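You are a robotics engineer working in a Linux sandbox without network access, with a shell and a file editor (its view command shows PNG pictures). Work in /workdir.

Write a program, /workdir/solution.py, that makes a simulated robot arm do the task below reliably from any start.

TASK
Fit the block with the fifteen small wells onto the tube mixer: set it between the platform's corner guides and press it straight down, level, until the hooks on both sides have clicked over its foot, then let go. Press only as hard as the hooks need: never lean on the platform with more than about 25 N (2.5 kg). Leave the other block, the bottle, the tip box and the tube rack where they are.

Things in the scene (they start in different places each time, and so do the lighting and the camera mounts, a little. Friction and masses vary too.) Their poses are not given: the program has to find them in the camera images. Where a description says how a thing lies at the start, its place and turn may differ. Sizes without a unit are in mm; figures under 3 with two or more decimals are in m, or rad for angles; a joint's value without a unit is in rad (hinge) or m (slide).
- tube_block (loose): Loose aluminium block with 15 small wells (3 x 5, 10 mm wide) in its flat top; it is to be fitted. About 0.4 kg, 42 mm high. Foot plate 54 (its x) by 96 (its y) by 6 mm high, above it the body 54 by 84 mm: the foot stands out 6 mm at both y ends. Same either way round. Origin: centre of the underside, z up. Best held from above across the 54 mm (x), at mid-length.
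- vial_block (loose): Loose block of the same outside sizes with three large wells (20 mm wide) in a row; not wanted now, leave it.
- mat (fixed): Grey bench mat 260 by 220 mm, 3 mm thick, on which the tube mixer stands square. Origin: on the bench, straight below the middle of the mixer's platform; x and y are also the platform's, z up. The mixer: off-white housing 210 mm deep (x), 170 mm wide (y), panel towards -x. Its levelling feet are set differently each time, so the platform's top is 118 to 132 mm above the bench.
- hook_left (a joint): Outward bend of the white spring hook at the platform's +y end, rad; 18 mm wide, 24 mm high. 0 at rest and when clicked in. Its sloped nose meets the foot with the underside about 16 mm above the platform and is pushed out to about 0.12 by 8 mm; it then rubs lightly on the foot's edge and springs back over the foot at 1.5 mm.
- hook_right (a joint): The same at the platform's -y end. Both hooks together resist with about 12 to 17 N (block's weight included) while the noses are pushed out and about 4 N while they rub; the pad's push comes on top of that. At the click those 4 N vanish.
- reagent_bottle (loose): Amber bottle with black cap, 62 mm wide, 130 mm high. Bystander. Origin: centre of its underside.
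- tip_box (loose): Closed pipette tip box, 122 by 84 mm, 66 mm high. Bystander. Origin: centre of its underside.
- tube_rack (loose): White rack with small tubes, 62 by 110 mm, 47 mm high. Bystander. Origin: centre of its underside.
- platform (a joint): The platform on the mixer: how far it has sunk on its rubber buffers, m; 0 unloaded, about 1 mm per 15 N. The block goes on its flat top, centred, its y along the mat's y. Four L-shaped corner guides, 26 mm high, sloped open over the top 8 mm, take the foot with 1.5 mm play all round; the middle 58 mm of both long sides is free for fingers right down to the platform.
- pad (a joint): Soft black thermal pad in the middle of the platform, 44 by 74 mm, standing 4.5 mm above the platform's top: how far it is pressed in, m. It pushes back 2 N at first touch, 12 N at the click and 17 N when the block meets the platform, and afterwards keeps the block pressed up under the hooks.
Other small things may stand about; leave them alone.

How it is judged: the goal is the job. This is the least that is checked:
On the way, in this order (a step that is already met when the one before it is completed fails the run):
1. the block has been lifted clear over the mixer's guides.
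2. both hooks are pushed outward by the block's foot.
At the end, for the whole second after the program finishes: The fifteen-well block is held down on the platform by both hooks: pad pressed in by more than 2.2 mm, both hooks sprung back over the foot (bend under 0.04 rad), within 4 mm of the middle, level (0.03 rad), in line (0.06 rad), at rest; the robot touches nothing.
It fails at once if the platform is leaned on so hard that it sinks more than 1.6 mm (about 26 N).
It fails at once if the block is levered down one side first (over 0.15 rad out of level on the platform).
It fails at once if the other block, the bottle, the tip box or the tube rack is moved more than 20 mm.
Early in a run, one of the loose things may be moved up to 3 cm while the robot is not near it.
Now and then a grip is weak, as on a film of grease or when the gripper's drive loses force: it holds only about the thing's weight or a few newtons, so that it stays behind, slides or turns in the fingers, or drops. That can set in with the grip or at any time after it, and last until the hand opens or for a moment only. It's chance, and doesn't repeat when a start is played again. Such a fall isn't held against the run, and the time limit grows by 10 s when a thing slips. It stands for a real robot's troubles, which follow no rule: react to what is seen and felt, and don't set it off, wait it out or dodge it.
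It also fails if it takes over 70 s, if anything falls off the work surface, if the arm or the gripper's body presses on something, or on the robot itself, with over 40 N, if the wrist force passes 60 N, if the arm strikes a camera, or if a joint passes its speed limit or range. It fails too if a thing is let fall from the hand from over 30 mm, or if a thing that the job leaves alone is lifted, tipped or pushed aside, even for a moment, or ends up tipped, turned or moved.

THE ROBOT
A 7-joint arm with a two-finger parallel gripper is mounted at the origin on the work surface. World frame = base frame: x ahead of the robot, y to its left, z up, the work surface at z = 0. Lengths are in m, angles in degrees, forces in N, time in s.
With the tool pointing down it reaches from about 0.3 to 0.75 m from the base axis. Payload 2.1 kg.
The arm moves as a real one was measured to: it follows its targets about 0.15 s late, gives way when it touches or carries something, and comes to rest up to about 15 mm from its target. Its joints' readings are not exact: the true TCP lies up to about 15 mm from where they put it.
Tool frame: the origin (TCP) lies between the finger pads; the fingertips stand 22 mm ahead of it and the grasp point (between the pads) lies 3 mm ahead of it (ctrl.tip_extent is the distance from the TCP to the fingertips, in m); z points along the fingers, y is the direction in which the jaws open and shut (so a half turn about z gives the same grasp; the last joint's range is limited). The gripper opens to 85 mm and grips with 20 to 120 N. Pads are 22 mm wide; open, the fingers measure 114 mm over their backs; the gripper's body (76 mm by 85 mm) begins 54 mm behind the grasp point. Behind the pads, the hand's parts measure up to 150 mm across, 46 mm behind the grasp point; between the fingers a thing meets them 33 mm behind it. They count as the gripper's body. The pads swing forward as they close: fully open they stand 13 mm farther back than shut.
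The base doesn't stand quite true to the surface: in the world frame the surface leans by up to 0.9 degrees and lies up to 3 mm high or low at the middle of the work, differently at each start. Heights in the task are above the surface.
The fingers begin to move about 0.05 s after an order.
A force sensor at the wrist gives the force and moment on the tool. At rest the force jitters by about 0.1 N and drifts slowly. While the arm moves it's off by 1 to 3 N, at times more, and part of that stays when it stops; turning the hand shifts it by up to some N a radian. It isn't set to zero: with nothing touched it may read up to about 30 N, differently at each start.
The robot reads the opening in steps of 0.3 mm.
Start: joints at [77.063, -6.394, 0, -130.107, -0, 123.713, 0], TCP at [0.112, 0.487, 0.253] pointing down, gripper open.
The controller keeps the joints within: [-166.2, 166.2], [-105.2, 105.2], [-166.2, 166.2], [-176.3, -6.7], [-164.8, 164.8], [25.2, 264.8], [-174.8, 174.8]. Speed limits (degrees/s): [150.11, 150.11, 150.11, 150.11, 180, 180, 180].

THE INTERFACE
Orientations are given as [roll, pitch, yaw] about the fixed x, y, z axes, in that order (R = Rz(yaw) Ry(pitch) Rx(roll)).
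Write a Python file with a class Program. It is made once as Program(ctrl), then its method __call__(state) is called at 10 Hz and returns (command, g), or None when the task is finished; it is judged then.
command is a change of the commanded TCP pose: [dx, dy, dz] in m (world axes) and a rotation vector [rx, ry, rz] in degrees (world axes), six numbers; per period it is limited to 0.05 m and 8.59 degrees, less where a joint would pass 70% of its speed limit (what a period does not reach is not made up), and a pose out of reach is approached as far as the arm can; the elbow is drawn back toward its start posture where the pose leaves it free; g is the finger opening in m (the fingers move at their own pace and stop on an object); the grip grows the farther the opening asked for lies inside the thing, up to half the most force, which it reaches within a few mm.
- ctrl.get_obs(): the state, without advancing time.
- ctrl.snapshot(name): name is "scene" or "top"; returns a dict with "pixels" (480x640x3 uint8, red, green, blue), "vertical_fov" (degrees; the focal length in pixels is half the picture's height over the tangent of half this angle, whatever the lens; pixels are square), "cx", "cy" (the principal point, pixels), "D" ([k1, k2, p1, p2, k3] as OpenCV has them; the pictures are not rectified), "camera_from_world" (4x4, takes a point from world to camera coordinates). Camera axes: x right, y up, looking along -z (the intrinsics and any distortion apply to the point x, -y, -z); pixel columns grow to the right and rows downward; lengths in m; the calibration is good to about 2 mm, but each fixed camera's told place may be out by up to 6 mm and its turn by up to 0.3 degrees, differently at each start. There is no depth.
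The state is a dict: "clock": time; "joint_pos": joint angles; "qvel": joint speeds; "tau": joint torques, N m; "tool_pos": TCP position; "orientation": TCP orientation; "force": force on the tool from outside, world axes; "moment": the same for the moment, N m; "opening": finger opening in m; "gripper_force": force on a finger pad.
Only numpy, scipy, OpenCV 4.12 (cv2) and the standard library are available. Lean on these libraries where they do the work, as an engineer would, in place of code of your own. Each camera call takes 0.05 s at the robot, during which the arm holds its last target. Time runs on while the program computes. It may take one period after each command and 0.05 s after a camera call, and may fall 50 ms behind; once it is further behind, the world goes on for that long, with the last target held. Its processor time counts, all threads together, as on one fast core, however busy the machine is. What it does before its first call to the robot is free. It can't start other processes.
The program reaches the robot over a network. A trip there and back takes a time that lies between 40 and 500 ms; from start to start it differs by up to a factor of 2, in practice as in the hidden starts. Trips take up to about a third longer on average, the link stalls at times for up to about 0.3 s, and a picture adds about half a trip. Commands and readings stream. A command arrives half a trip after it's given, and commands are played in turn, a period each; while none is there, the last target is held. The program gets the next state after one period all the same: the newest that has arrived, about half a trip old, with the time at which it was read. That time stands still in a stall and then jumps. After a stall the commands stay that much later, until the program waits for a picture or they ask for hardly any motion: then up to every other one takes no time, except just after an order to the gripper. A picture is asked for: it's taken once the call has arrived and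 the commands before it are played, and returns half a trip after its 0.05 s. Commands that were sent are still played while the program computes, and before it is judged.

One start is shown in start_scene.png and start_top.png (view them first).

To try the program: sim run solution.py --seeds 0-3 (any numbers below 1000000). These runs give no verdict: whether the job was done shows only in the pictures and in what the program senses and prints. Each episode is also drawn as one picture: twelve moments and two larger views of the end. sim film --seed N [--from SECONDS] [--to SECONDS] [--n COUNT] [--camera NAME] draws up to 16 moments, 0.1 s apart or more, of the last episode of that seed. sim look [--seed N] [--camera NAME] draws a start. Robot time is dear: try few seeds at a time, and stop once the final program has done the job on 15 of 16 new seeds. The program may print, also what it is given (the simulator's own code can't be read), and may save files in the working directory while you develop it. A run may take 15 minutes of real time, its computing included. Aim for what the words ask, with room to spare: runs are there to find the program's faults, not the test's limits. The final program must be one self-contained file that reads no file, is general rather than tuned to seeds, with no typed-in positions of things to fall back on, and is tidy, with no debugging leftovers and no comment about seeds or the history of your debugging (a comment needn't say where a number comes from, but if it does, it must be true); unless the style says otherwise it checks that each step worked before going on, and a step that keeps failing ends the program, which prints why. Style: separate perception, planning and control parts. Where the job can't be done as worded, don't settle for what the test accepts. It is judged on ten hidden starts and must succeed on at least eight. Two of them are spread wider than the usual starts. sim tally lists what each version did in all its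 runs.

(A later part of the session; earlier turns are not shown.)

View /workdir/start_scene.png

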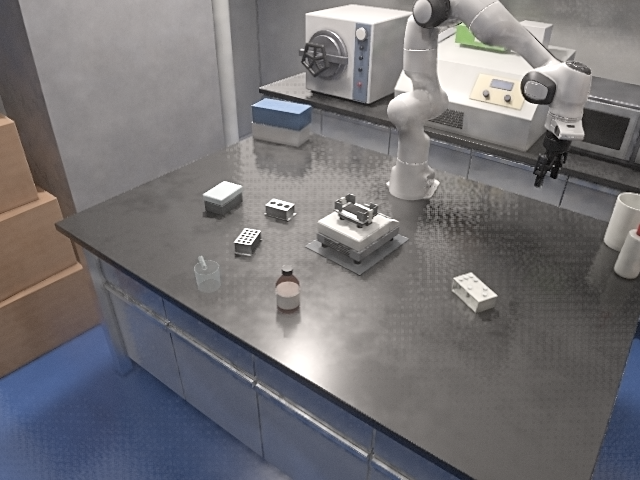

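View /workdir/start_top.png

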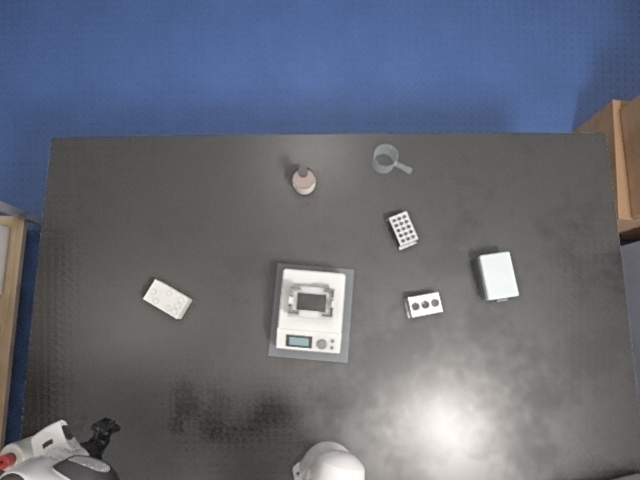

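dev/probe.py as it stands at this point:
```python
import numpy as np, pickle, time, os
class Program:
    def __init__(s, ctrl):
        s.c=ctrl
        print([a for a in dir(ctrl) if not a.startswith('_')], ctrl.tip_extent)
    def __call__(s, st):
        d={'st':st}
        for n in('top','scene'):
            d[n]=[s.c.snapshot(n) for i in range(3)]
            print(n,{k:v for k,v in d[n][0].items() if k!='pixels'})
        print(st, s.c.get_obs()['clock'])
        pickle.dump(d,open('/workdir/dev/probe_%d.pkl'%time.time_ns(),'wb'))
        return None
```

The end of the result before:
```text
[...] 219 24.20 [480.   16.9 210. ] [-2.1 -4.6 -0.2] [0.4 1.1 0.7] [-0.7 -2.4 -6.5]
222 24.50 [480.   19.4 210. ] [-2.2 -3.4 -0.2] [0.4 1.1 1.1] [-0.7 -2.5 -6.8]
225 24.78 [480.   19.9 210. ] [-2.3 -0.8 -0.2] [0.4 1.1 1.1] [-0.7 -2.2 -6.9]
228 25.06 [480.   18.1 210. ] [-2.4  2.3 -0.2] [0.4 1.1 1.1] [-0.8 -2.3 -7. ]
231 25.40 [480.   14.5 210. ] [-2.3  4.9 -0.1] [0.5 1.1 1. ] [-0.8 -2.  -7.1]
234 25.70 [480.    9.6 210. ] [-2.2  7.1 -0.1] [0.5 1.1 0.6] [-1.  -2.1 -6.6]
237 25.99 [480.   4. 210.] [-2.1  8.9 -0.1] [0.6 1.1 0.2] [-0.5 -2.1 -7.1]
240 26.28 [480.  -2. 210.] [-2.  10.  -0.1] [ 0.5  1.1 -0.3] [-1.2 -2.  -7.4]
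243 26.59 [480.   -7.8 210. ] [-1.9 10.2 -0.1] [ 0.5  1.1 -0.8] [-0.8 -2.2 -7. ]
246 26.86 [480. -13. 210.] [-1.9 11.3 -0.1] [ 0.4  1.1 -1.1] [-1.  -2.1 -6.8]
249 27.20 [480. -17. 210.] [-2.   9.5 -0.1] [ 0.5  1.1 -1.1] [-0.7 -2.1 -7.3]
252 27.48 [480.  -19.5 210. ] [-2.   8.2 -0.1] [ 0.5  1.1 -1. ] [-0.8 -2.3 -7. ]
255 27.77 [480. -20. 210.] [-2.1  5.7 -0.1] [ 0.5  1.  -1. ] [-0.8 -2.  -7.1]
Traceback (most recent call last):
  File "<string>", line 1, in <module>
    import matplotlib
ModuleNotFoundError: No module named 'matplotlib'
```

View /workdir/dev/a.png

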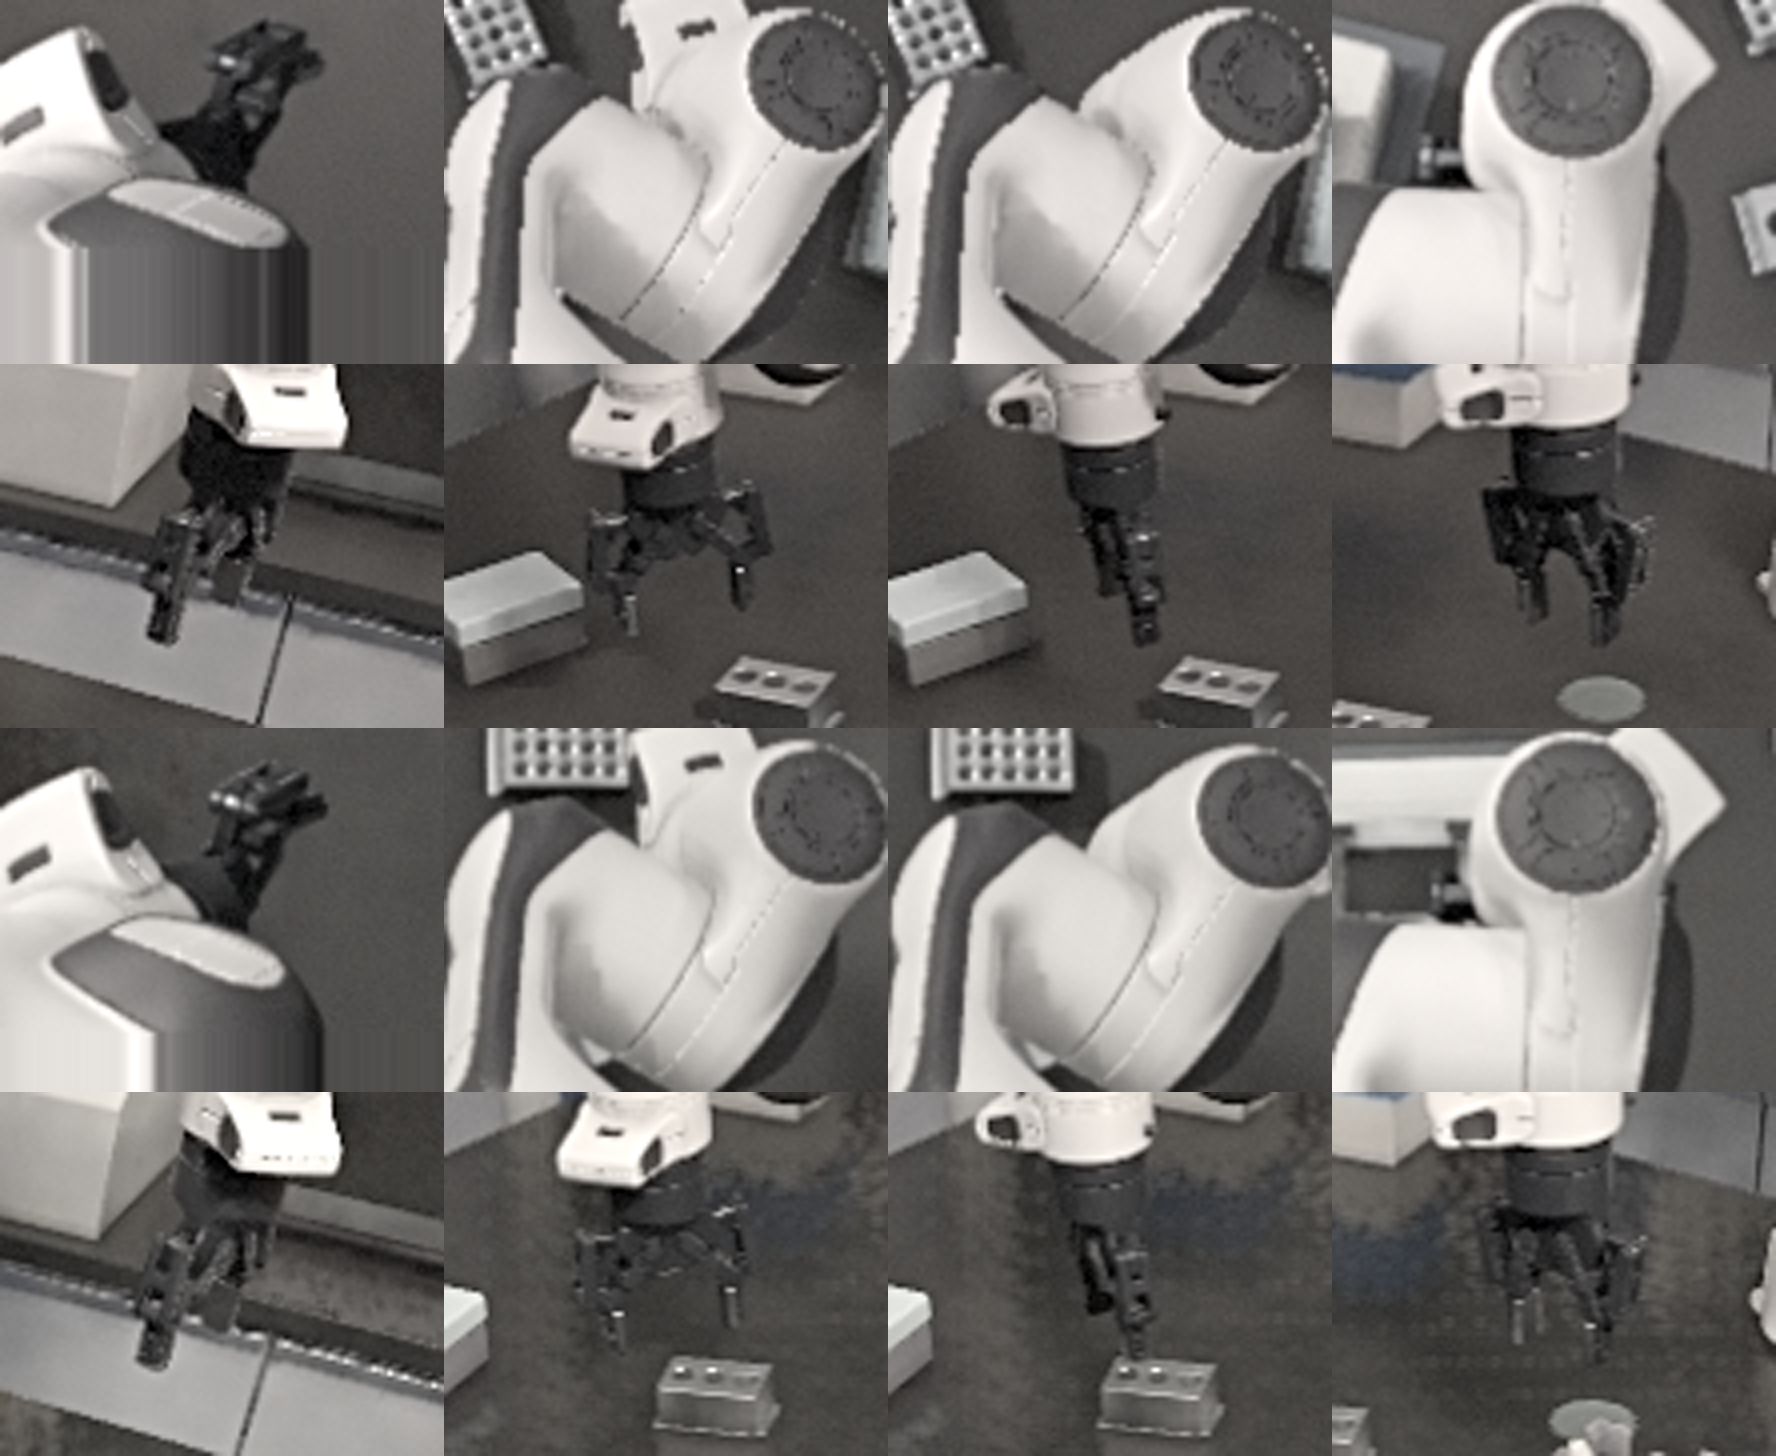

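```bash
cd /workdir; cat > dev/probe.py <<'E'
import numpy as np, pickle, time, os
class Program:
    def __init__(s, ctrl):
        s.c=ctrl
    def __call__(s, st):
        d={'st':st}
        for n in('top','scene'):
            d[n]=[s.c.snapshot(n)]
        pickle.dump(d,open('/workdir/dev/probe_%d.pkl'%time.time_ns(),'wb'))
        return None
E
sim run dev/probe.py --seeds 4-17 | grep seed; cat > dev/data.py <<'E'
import pickle,glob
def starts():
    out=[]
    for f in sorted(glob.glob('/workdir/dev/probe_*.pkl')):
        d=pickle.load(open(f,'rb')); out.append({n:d[n][0] for n in('top','scene')})
    for f in sorted(glob.glob('/workdir/dev/mv_*.pkl')):
        out.append(pickle.load(open(f,'rb'))[1][0][1])
    return out
E
cd dev; python3 -c "
from data import *;import numpy as np,cv2
S=starts()[2:]
for n,sl in(('top',np.s_[130:420,130:570]),('scene',np.s_[130:380,130:570])):
  cv2.imwrite(n+'.png',np.vstack([np.hstack([s[n]['pixels'][sl] for s in S[i:i+4]]) for i in range(0,16,4)])[...,::-1])
"
```

View /workdir/dev/top.png

View /workdir/dev/scene.png

```text
seed 4: ran (1.98 s)
seed 5: ran (1.87 s)
seed 6: ran (1.82 s)
seed 7: ran (1.71 s)
seed 8: ran (1.76 s)
seed 9: ran (1.75 s)
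seed 10: ran (1.89 s)
seed 11: ran (1.76 s)
seed 12: ran (1.72 s)
seed 13: ran (1.94 s)
seed 14: ran (1.76 s)
seed 15: ran (1.8 s)
seed 16: ran (1.72 s)
seed 17: ran (1.74 s)
```

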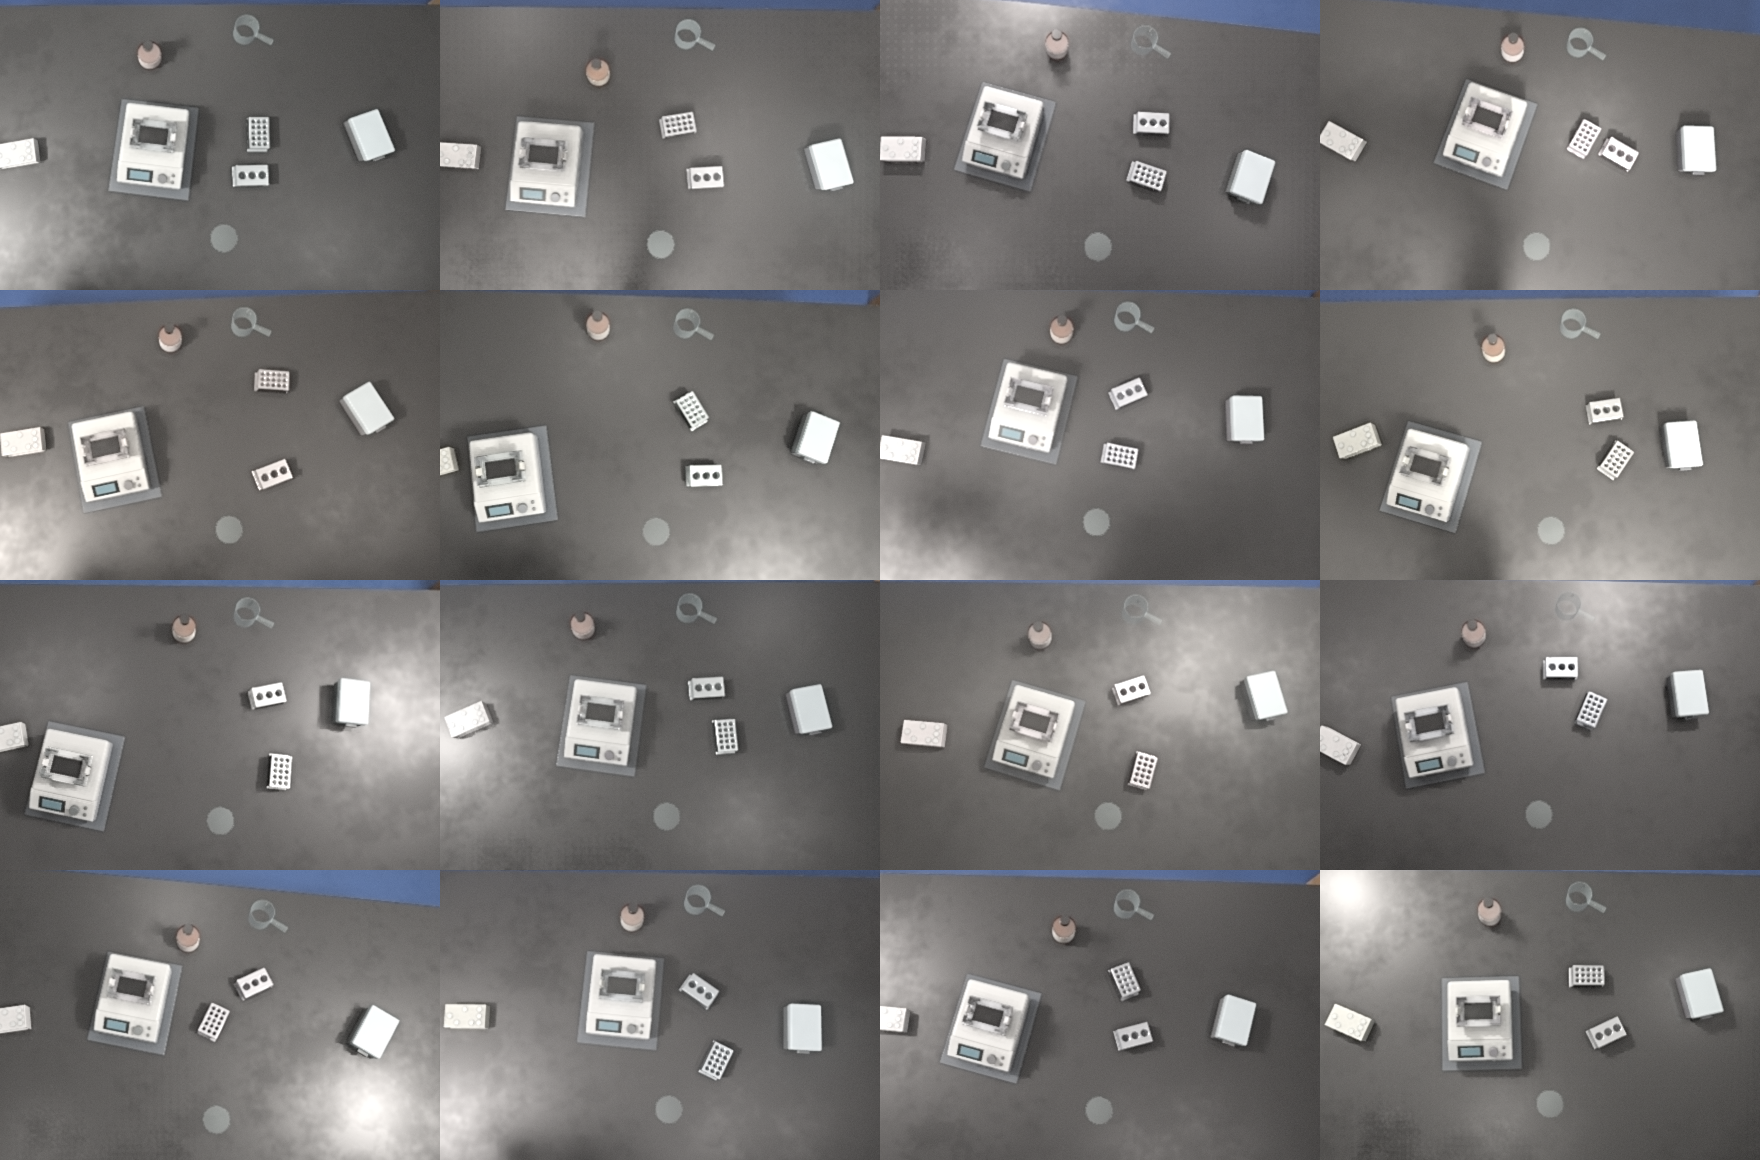

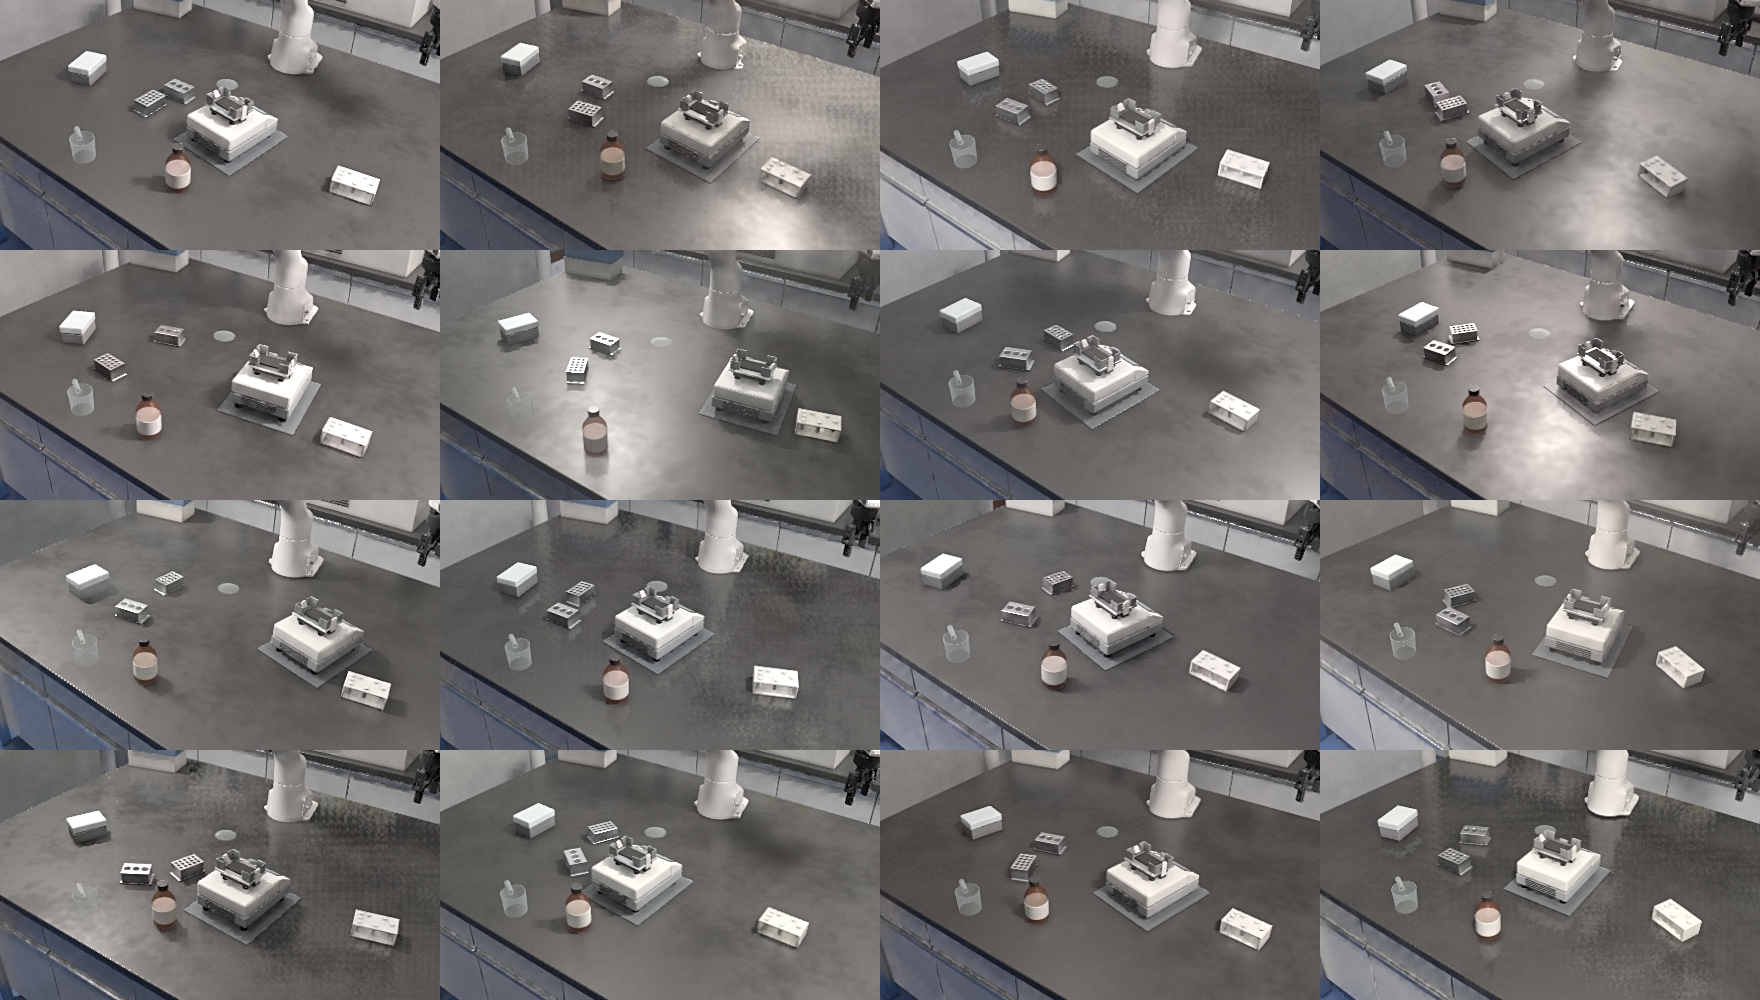

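```bash
cd /workdir/dev; cat > kin.py <<'E'
import numpy as np
from scipy.spatial.transform import Rotation as Ro
DH=[(0,.333,0),(0,0,-90),(0,.316,90),(.0825,0,90),(-.0825,.384,-90),(0,0,90),(.088,0,90)]
def frames(q):
    T=np.eye(4);out=[]
    for (a,d,al),t in zip(DH,np.radians(q)):
        ca,sa=np.cos(np.radians(al)),np.sin(np.radians(al));c,s=np.cos(t),np.sin(t)
        T=T@np.array([[c,-s,0,a],[s*ca,c*ca,-sa,-d*sa],[s*sa,c*sa,ca,d*ca],[0,0,0,1]]);out.append(T)
    return out
E
cat > k1.py <<'E'
from kin import *;import pickle,glob
from scipy.optimize import least_squares
np.set_printoptions(precision=2,suppress=True,linewidth=200)
for f in sorted(glob.glob('mv_*.pkl')):
  log,_=pickle.load(open(f,'rb'))
  for i in (0,60,200):
    st=log[i][0];T=frames(st['joint_pos'])[-1]
    L=T[:3,:3].T@(st['tool_pos']-T[:3,3]);RR=Ro.from_matrix(T[:3,:3]).inv()*Ro.from_euler('xyz',st['orientation'],degrees=True);print(L*1e3,RR.as_rotvec(degrees=True))
  for i in list(range(45,256,5)):
    st,p,r=log[i];p,r=log[i-3][1:]
    def res(q):
        T=frames(q)[-1];return np.r_[T[:3,3]+T[:3,:3]@L-p,(Ro.from_matrix(T[:3,:3])*RR*Ro.from_rotvec(r).inv()).as_rotvec(),1e-4*(q[2]-st['joint_pos'][2])]
    q=least_squares(res,st['joint_pos']).x
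    print(i,q-st['joint_pos'],st['qvel'],st['joint_pos'][2].round(2),st['moment'])
  break
E
python3 k1.py
cat > vis.py <<'E'
import numpy as np,cv2
class Cam:
    def __init__(s,d):
        s.rgb=d['pixels'];s.gray=cv2.cvtColor(s.rgb,cv2.COLOR_RGB2GRAY).astype(np.float32)
        s.f=240/np.tan(np.radians(d['vertical_fov']/2));s.c=np.array([d['cx'],d['cy']]);s.D=np.array(d['D'])
        T=np.diag([1,-1,-1,1.])@d['camera_from_world'];s.R=T[:3,:3];s.t=T[:3,3];s.o=-s.R.T@s.t
    def proj(s,P):
        P=np.asarray(P)@s.R.T+s.t;x=P[...,:2]/P[...,2:];r=(x*x).sum(-1,keepdims=True)
        return x*(1+s.D[0]*r)*s.f+s.c
    def ortho(s,c,yaw,hx,hy,res,im=None):
        a,b=np.meshgrid(np.arange(-hx,hx+res/2,res),np.arange(-hy,hy+res/2,res),indexing='ij')
        P=np.stack([c[0]+a*np.cos(yaw)-b*np.sin(yaw),c[1]+a*np.sin(yaw)+b*np.cos(yaw),c[2]+0*a],-1)
        return cv2.remap(s.gray if im is None else im,s.proj(P).astype(np.float32),None,cv2.INTER_CUBIC)
E
cat > g1.py <<'E'
from vis import *;from data import *
from scipy.optimize import minimize
import pickle
def tb(a,b,p=.0155):
    t=np.where((abs(a)<.027)&(abs(b)<.042),1.,.3)
    for i in range(-1,2):
        for j in range(-2,3): t[np.hypot(a-i*p,b-j*p)<.005]=.3
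    return t
def tm(a,b):
    t=np.where((abs(a)<.022)&(abs(b)<.037),0.,1.);t[(abs(a)<.035)&(abs(b)>.037)&(abs(b)<.055)]=.6;return t
out=[];A=[];B=[]
for s in starts():
    c=Cam(s['top']);r=[]
    for fn,z,h in((tb,.042,.05),(tm,.13,.06)):
        o=c.ortho([.5,0,z],0,.3,.5,.002);best=(-1,)
        a,b=np.meshgrid(*[np.arange(-h,h+.001,.002)]*2,indexing='ij')
        for y in np.radians(np.arange(-90,90,5)):
            t=cv2.GaussianBlur(fn(a*np.cos(y)+b*np.sin(y),-a*np.sin(y)+b*np.cos(y)).astype(np.float32),(0,0),1)
            m=cv2.matchTemplate(o,t,cv2.TM_CCOEFF_NORMED);_,v,_,l=cv2.minMaxLoc(m)
            if v>best[0]:best=(v,.2+h+l[1]*.002,-.5+h+l[0]*.002,y)
        hx,hy=(.024,.039) if fn is tb else (.028,.043)
        a,b=np.meshgrid(np.arange(-hx,hx+1e-4,.0005),np.arange(-hy,hy+1e-4,.0005),indexing='ij');t=cv2.GaussianBlur(fn(a,b).astype(np.float32),(0,0),4)
        f=lambda x:-np.corrcoef(c.ortho([x[0]/1e3,x[1]/1e3,z],x[2]/50,hx,hy,.0005).ravel(),t.ravel())[0,1]
        x0=np.array(best[1:])*[1e3,1e3,50];q=minimize(f,x0,method='Nelder-Mead',options=dict(initial_simplex=x0+np.vstack([np.zeros(3),np.eye(3)]),xatol=.02))
        x=q.x/[1e3,1e3,50];r.append(x);print('%.2f %.2f'%(best[0],-q.fun),x.round(3),end=' | ')
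        (A if fn is tb else B).append(c.ortho([x[0],x[1],z],x[2],*((.04,.06,.0002) if fn is tb else (.15,.11,.00033))))
    print(c.o.round(2),Cam(s['scene']).o.round(2));out.append(r)
pickle.dump(out,open('init.pkl','wb'))
a=np.mean(A,0);b=np.mean(B,0);im=np.zeros((b.shape[0],b.shape[1]+a.shape[1]));im[:a.shape[0],:a.shape[1]]=a;im[:,a.shape[1]:]=b
cv2.imwrite('a.png',im)
E
python3 g1.py
```

View /workdir/dev/a.png

```text
[ -0.   -0.  258.4] [ 0. -0.  0.]
[  0.   -0.  258.4] [0. 0. 0.]
[  0.   -0.  258.4] [0. 0. 0.]
45 [-1.1   2.56  0.    2.77  2.5  -0.3  -3.28] [-13.65  13.46   5.01  11.85   6.34   0.   -11.87] -29.78 [-0.06  0.11 -0.02]
50 [ 0.01  1.96  0.    0.12  2.33  1.85 -2.15] [-10.05   1.81  10.58   0.24   0.03   0.05  -0.  ] -26.17 [ 0.02  0.1  -0.02]
55 [ 0.01  1.96  0.   -0.91  2.94  4.08 -2.7 ] [-9.31 12.25 10.14 -3.23  3.09 15.04 -1.93] -20.6 [ 0.05  0.09 -0.02]
60 [-0.05 -0.57  0.   -0.64  1.18  1.4  -1.53] [-5.91  0.17  5.78 -0.07 -0.04  1.65 -0.06] -16.61 [ 0.06  0.07 -0.02]
65 [-0.03 -0.81  0.   -0.67 -0.16  1.15 -0.62] [-4.92  0.02  5.02  0.01 -0.05  0.45  0.02] -13.77 [ 0.06  0.09 -0.02]
70 [ 0.   -0.96  0.   -0.69 -0.67  1.01  0.11] [-4.16 -0.07  4.19 -0.   -1.65  0.24 -0.04] -11.46 [ 0.04  0.1  -0.03]
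75 [ 0.09 -0.96  0.   -0.7  -0.92  1.03  4.35] [-0.38 -0.09  0.25  0.01 -0.    0.01 20.58] -9.49 [ 0.04  0.09 -0.03]
80 [ 0.09 -0.95  0.   -0.7  -0.93  0.98 11.8 ] [-0.01 -0.01  0.05  0.01  0.04  0.16 54.64] -9.49 [ 0.09  0.07 -0.03]
85 [ 0.09 -0.87  0.   -0.69 -0.26  0.93 11.03] [ 4.32  0.01 -4.19  0.03  0.01 -0.06 64.35] -10.95 [ 0.13 -0.02 -0.01]
90 [ 0.1  -0.79  0.   -0.68  0.31  0.89  7.62] [ 0.25 -0.02 -0.27 -0.01 -0.02  0.   38.6 ] -12.18 [ 0.15 -0.09 -0.02]
95 [ 0.11 -0.79  0.   -0.68  0.31  0.89  1.34] [ 0.04  0.02  0.01 -0.02  0.02  0.04  2.  ] -12.18 [ 0.14 -0.11  0.01]
100 [ 0.07 -0.88  0.   -0.69 -0.37  0.84  1.4 ] [-3.84 -0.01  3.87 -0.02  0.03  0.3   0.4 ] -10.71 [ 0.13 -0.11  0.01]
105 [ 0.08 -0.82  0.   -0.46 -0.84  0.65  1.63] [-2.85  0.01  3.11  0.04 -1.31  0.4   1.01] -8.84 [ 0.13 -0.1   0.01]
110 [ 0.08 -0.13  0.    0.35 -0.81  0.2   1.66] [-2.25  0.02  2.86  1.12 -1.17  0.02  1.31] -7.29 [ 0.12 -0.1   0.  ]
115 [ 0.06  0.71  0.    1.19 -0.8  -0.31  1.66] [-1.7   1.05  2.34  1.95 -0.88  0.01  1.3 ] -5.97 [ 0.12 -0.09 -0.  ]
120 [ 0.03  0.56  0.    1.15 -0.81 -0.67  1.64] [-1.44  1.13  1.86  1.68 -0.79 -0.04  0.94] -4.99 [ 0.13 -0.09  0.  ]
125 [-0.02  0.23  0.    0.69 -0.83 -0.62  1.58] [-1.45 -0.01  1.25  0.05 -0.7   0.03  0.28] -4.2 [ 0.13 -0.09  0.01]
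130 [-0.04 -0.55  0.   -0.51 -0.85 -0.18  1.51] [-1.41 -0.06  0.88 -0.01 -0.56  0.02 -0.01] -3.69 [ 0.12 -0.08  0.  ]
135 [-0.04 -1.72  0.   -1.77 -0.83  0.47  1.3 ] [-1.41 -0.13  0.63 -1.42 -0.53 -0.04  0.06] -3.29 [ 0.12 -0.1   0.01]
140 [-0.04 -1.91  0.   -2.15 -0.78  1.16  1.01] [-1.28 -2.83  0.47 -3.73 -0.53 -0.02 -0.01] -3.0 [ 0.11 -0.12  0.02]
145 [-0.03 -1.82  0.   -2.12 -0.73  1.6   0.75] [-1.1  -2.09  0.47 -3.16 -0.36  1.08  0.01] -2.75 [ 0.13 -0.11  0.02]
150 [-0.01 -1.64  0.   -1.85 -0.7   1.49  0.61] [-0.79 -1.17  0.5  -1.72 -0.19  0.61  0.  ] -2.5 [ 0.12 -0.12  0.  ]
155 [ 0.01 -2.68  0.   -1.3  -0.81 -0.35  0.74] [-0.32 -2.35  0.37 -0.05 -0.22 -0.05  0.02] -2.25 [ 0.12 -0.1   0.01]
160 [-0.03 -3.59  0.    0.98 -1.01 -5.72  1.01] [ -0.39 -15.     0.31   0.82  -0.53 -14.64   0.02] -2.06 [ 0.14 -0.07  0.01]
165 [ 0.02 -1.42  0.    1.55 -1.01 -4.31  1.16] [ -0.43  -7.06   0.33   6.33  -0.28 -13.71  -0.05] -1.89 [ 0.14 -0.06  0.01]
170 [ 1.97 -2.48  0.   -2.07 -1.06 -1.33  0.46] [ 0.04 -0.16  6.05 -0.1  -0.01 -2.71  0.01] -1.34 [ 0.07 -0.05  0.  ]
175 [ 4.38 -4.87  0.   -4.93 -0.62  0.39 -1.98] [ 13.83 -16.79  11.86 -18.46   0.03   0.03   0.05] 3.9 [ 0.1  -0.09 -0.  ]
180 [ 3.17 -2.4   0.   -2.25  0.7   0.75 -2.62] [14.39 -6.98  7.75 -7.07 -0.01 -0.03 -2.31] 9.06 [ 0.2  -0.05  0.01]
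185 [-0.22 -1.05  0.   -1.45  0.92  1.4  -1.63] [-0.07  0.09 -0.74 -0.73 -0.03 -0.   -2.05] 10.19 [ 0.17 -0.05 -0.  ]
190 [-0.05  0.27  0.   -1.22  0.47  2.66 -1.07] [ 2.86  1.72 -2.75 -4.13 -0.04  6.31 -0.  ] 8.99 [ 0.16 -0.04 -0.01]
195 [-0.02  0.01  0.   -0.89  0.05  2.06 -0.74] [ 2.4   2.65 -2.32 -1.9  -0.02  4.6  -0.02] 7.68 [ 0.15 -0.05 -0.01]
200 [-0.02 -0.38  0.   -0.64 -0.13  1.37 -0.61] [ 2.04 -0.03 -2.    0.01  0.04  0.   -0.01] 6.62 [ 0.14 -0.05 -0.01]
205 [-0.02 -0.37  0.   -0.64 -0.27  1.37 -0.5 ] [ 1.69 -0.01 -1.59 -0.02  0.03 -0.04 -0.02] 5.67 [ 0.14 -0.04  0.  ]
210 [ 0.07 -0.36  0.   -0.64 -0.4   1.37 -0.26] [ 1.59  0.01 -0.85  0.   -0.01 -0.02  0.04] 4.82 [ 0.14 -0.05 -0.  ]
215 [ 0.19 -0.35  0.   -0.63 -0.44  1.37  0.47] [ 1.9   0.01 -0.36 -0.02  0.03  0.02  0.04] 4.52 [ 0.15 -0.05 -0.01]
220 [ 0.29 -0.32  0.   -0.6  -0.47  1.36  1.36] [ 1.8   0.01 -0.38  0.01 -0.02  0.03 -0.01] 4.38 [ 0.14 -0.05 -0.01]
225 [ 0.2  -0.29  0.   -0.57 -0.5   1.35  1.64] [ 1.55  0.06 -0.54  0.01  0.02  0.05  0.98] 4.18 [ 0.16 -0.04 -0.01]
230 [ 0.04 -0.29  0.   -0.57 -0.57  1.35  1.44] [ 0.78 -0.02 -1.26 -0.02 -0.02 -0.01  0.02] 3.7 [ 0.15 -0.03 -0.01]
235 [-0.09 -0.32  0.   -0.61 -0.67  1.36  0.82] [ 0.04  0.02 -1.66 -0.04 -0.03  0.01  0.05] 2.95 [ 0.16 -0.05 -0.01]
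240 [-0.27 -0.34  0.   -0.64 -0.69  1.36 -0.16] [ 0.02  0.   -2.   -0.03 -0.62 -0.01  0.  ] 2.06 [ 0.14 -0.06 -0.02]
245 [-0.44 -0.33  0.   -0.63 -0.55  1.36 -1.14] [-0.02 -0.01 -1.62 -0.01 -0.31 -0.01 -1.21] 1.06 [ 0.15 -0.07 -0.01]
250 [-0.5  -0.3  -0.   -0.6  -0.59  1.36 -1.18] [-0.02  0.04 -1.68  0.02 -0.16 -0.01 -1.73] 0.11 [ 0.14 -0.06 -0.01]
255 [-0.43 -0.27 -0.   -0.56 -0.61  1.35 -1.05] [-0.64  0.   -0.43 -0.01 -0.02  0.02 -1.06] -0.45 [ 0.14 -0.05 -0.01]
0.89 0.97 [ 0.522 -0.219 -0.38 ] | 0.91 0.96 [0.438 0.211 0.277] | [0.38 0.03 1.31] [1.52 0.71 0.83]
0.90 0.93 [ 0.653 -0.301 -0.643] | 0.90 0.94 [ 0.587  0.064 -0.268] | [0.38 0.01 1.28] [1.51 0.72 0.89]
0.88 0.95 [ 0.55  -0.193 -1.589] | 0.90 0.95 [ 0.536  0.09  -0.132] | [0.37 0.02 1.29] [1.51 0.71 0.88]
0.91 0.96 [ 0.593 -0.145  0.184] | 0.92 0.95 [ 0.5    0.208 -0.073] | [0.41 0.01 1.3 ] [1.52 0.72 0.87]
0.87 0.95 [ 0.471 -0.209 -0.221] | 0.81 0.94 [ 0.559  0.183 -0.179] | [0.35 0.   1.29] [1.5  0.7  0.86]
0.84 0.96 [ 0.572 -0.202  1.138] | 0.91 0.92 [ 0.587  0.069 -0.272] | [0.37 0.02 1.31] [1.53 0.75 0.86]
0.89 0.92 [ 0.682 -0.238 -0.109] | 0.89 0.95 [0.507 0.222 0.18 ] | [0.38 0.03 1.31] [1.52 0.74 0.84]
0.87 0.93 [ 0.603 -0.189 -1.002] | 0.90 0.95 [0.428 0.304 0.165] | [0.4  0.04 1.3 ] [1.55 0.73 0.84]
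0.92 0.97 [ 0.454 -0.154 -0.163] | 0.88 0.94 [ 0.598  0.096 -0.204] | [0.41 0.01 1.32] [1.52 0.73 0.86]
0.85 0.94 [ 0.454 -0.275  0.943] | 0.89 0.93 [ 0.433  0.229 -0.281] | [0.36 0.02 1.31] [1.5  0.75 0.87]
0.87 0.96 [ 0.404 -0.249  1.465] | 0.87 0.94 [ 0.41   0.303 -0.198] | [0.37 0.04 1.29] [1.51 0.74 0.89]
0.90 0.96 [ 0.492 -0.257 -1.504] | 0.91 0.97 [ 0.55   0.082 -0.141] | [0.41 0.02 1.31] [1.54 0.73 0.87]
0.89 0.98 [ 0.395 -0.183  1.304] | 0.80 0.96 [ 0.511  0.106 -0.275] | [0.36 0.02 1.3 ] [1.51 0.7  0.86]
0.89 0.97 [ 0.557 -0.229  1.174] | 0.80 0.92 [0.499 0.2   0.223] | [0.38 0.03 1.3 ] [1.52 0.73 0.87]
0.92 0.98 [ 0.531 -0.066  1.219] | 0.92 0.96 [ 0.586  0.158 -0.094] | [0.37 0.01 1.31] [1.53 0.73 0.85]
0.89 0.96 [ 0.398 -0.213  1.12 ] | 0.88 0.95 [ 0.581  0.043 -0.062] | [0.39 0.02 1.29] [1.52 0.71 0.88]
0.92 0.92 [ 0.635 -0.162 -1.192] | 0.89 0.95 [ 0.518  0.202 -0.24 ] | [0.37 0.03 1.31] [1.52 0.73 0.88]
0.86 0.79 [ 0.624 -0.184  0.021] | 0.85 0.94 [0.507 0.097 0.045] | [0.37 0.02 1.3 ] [1.51 0.72 0.89]
[ WARN:0@8.688] global loadsave.cpp:1063 imwrite_ Unsupported depth image for selected encoder is fallbacked to CV_8U.
```

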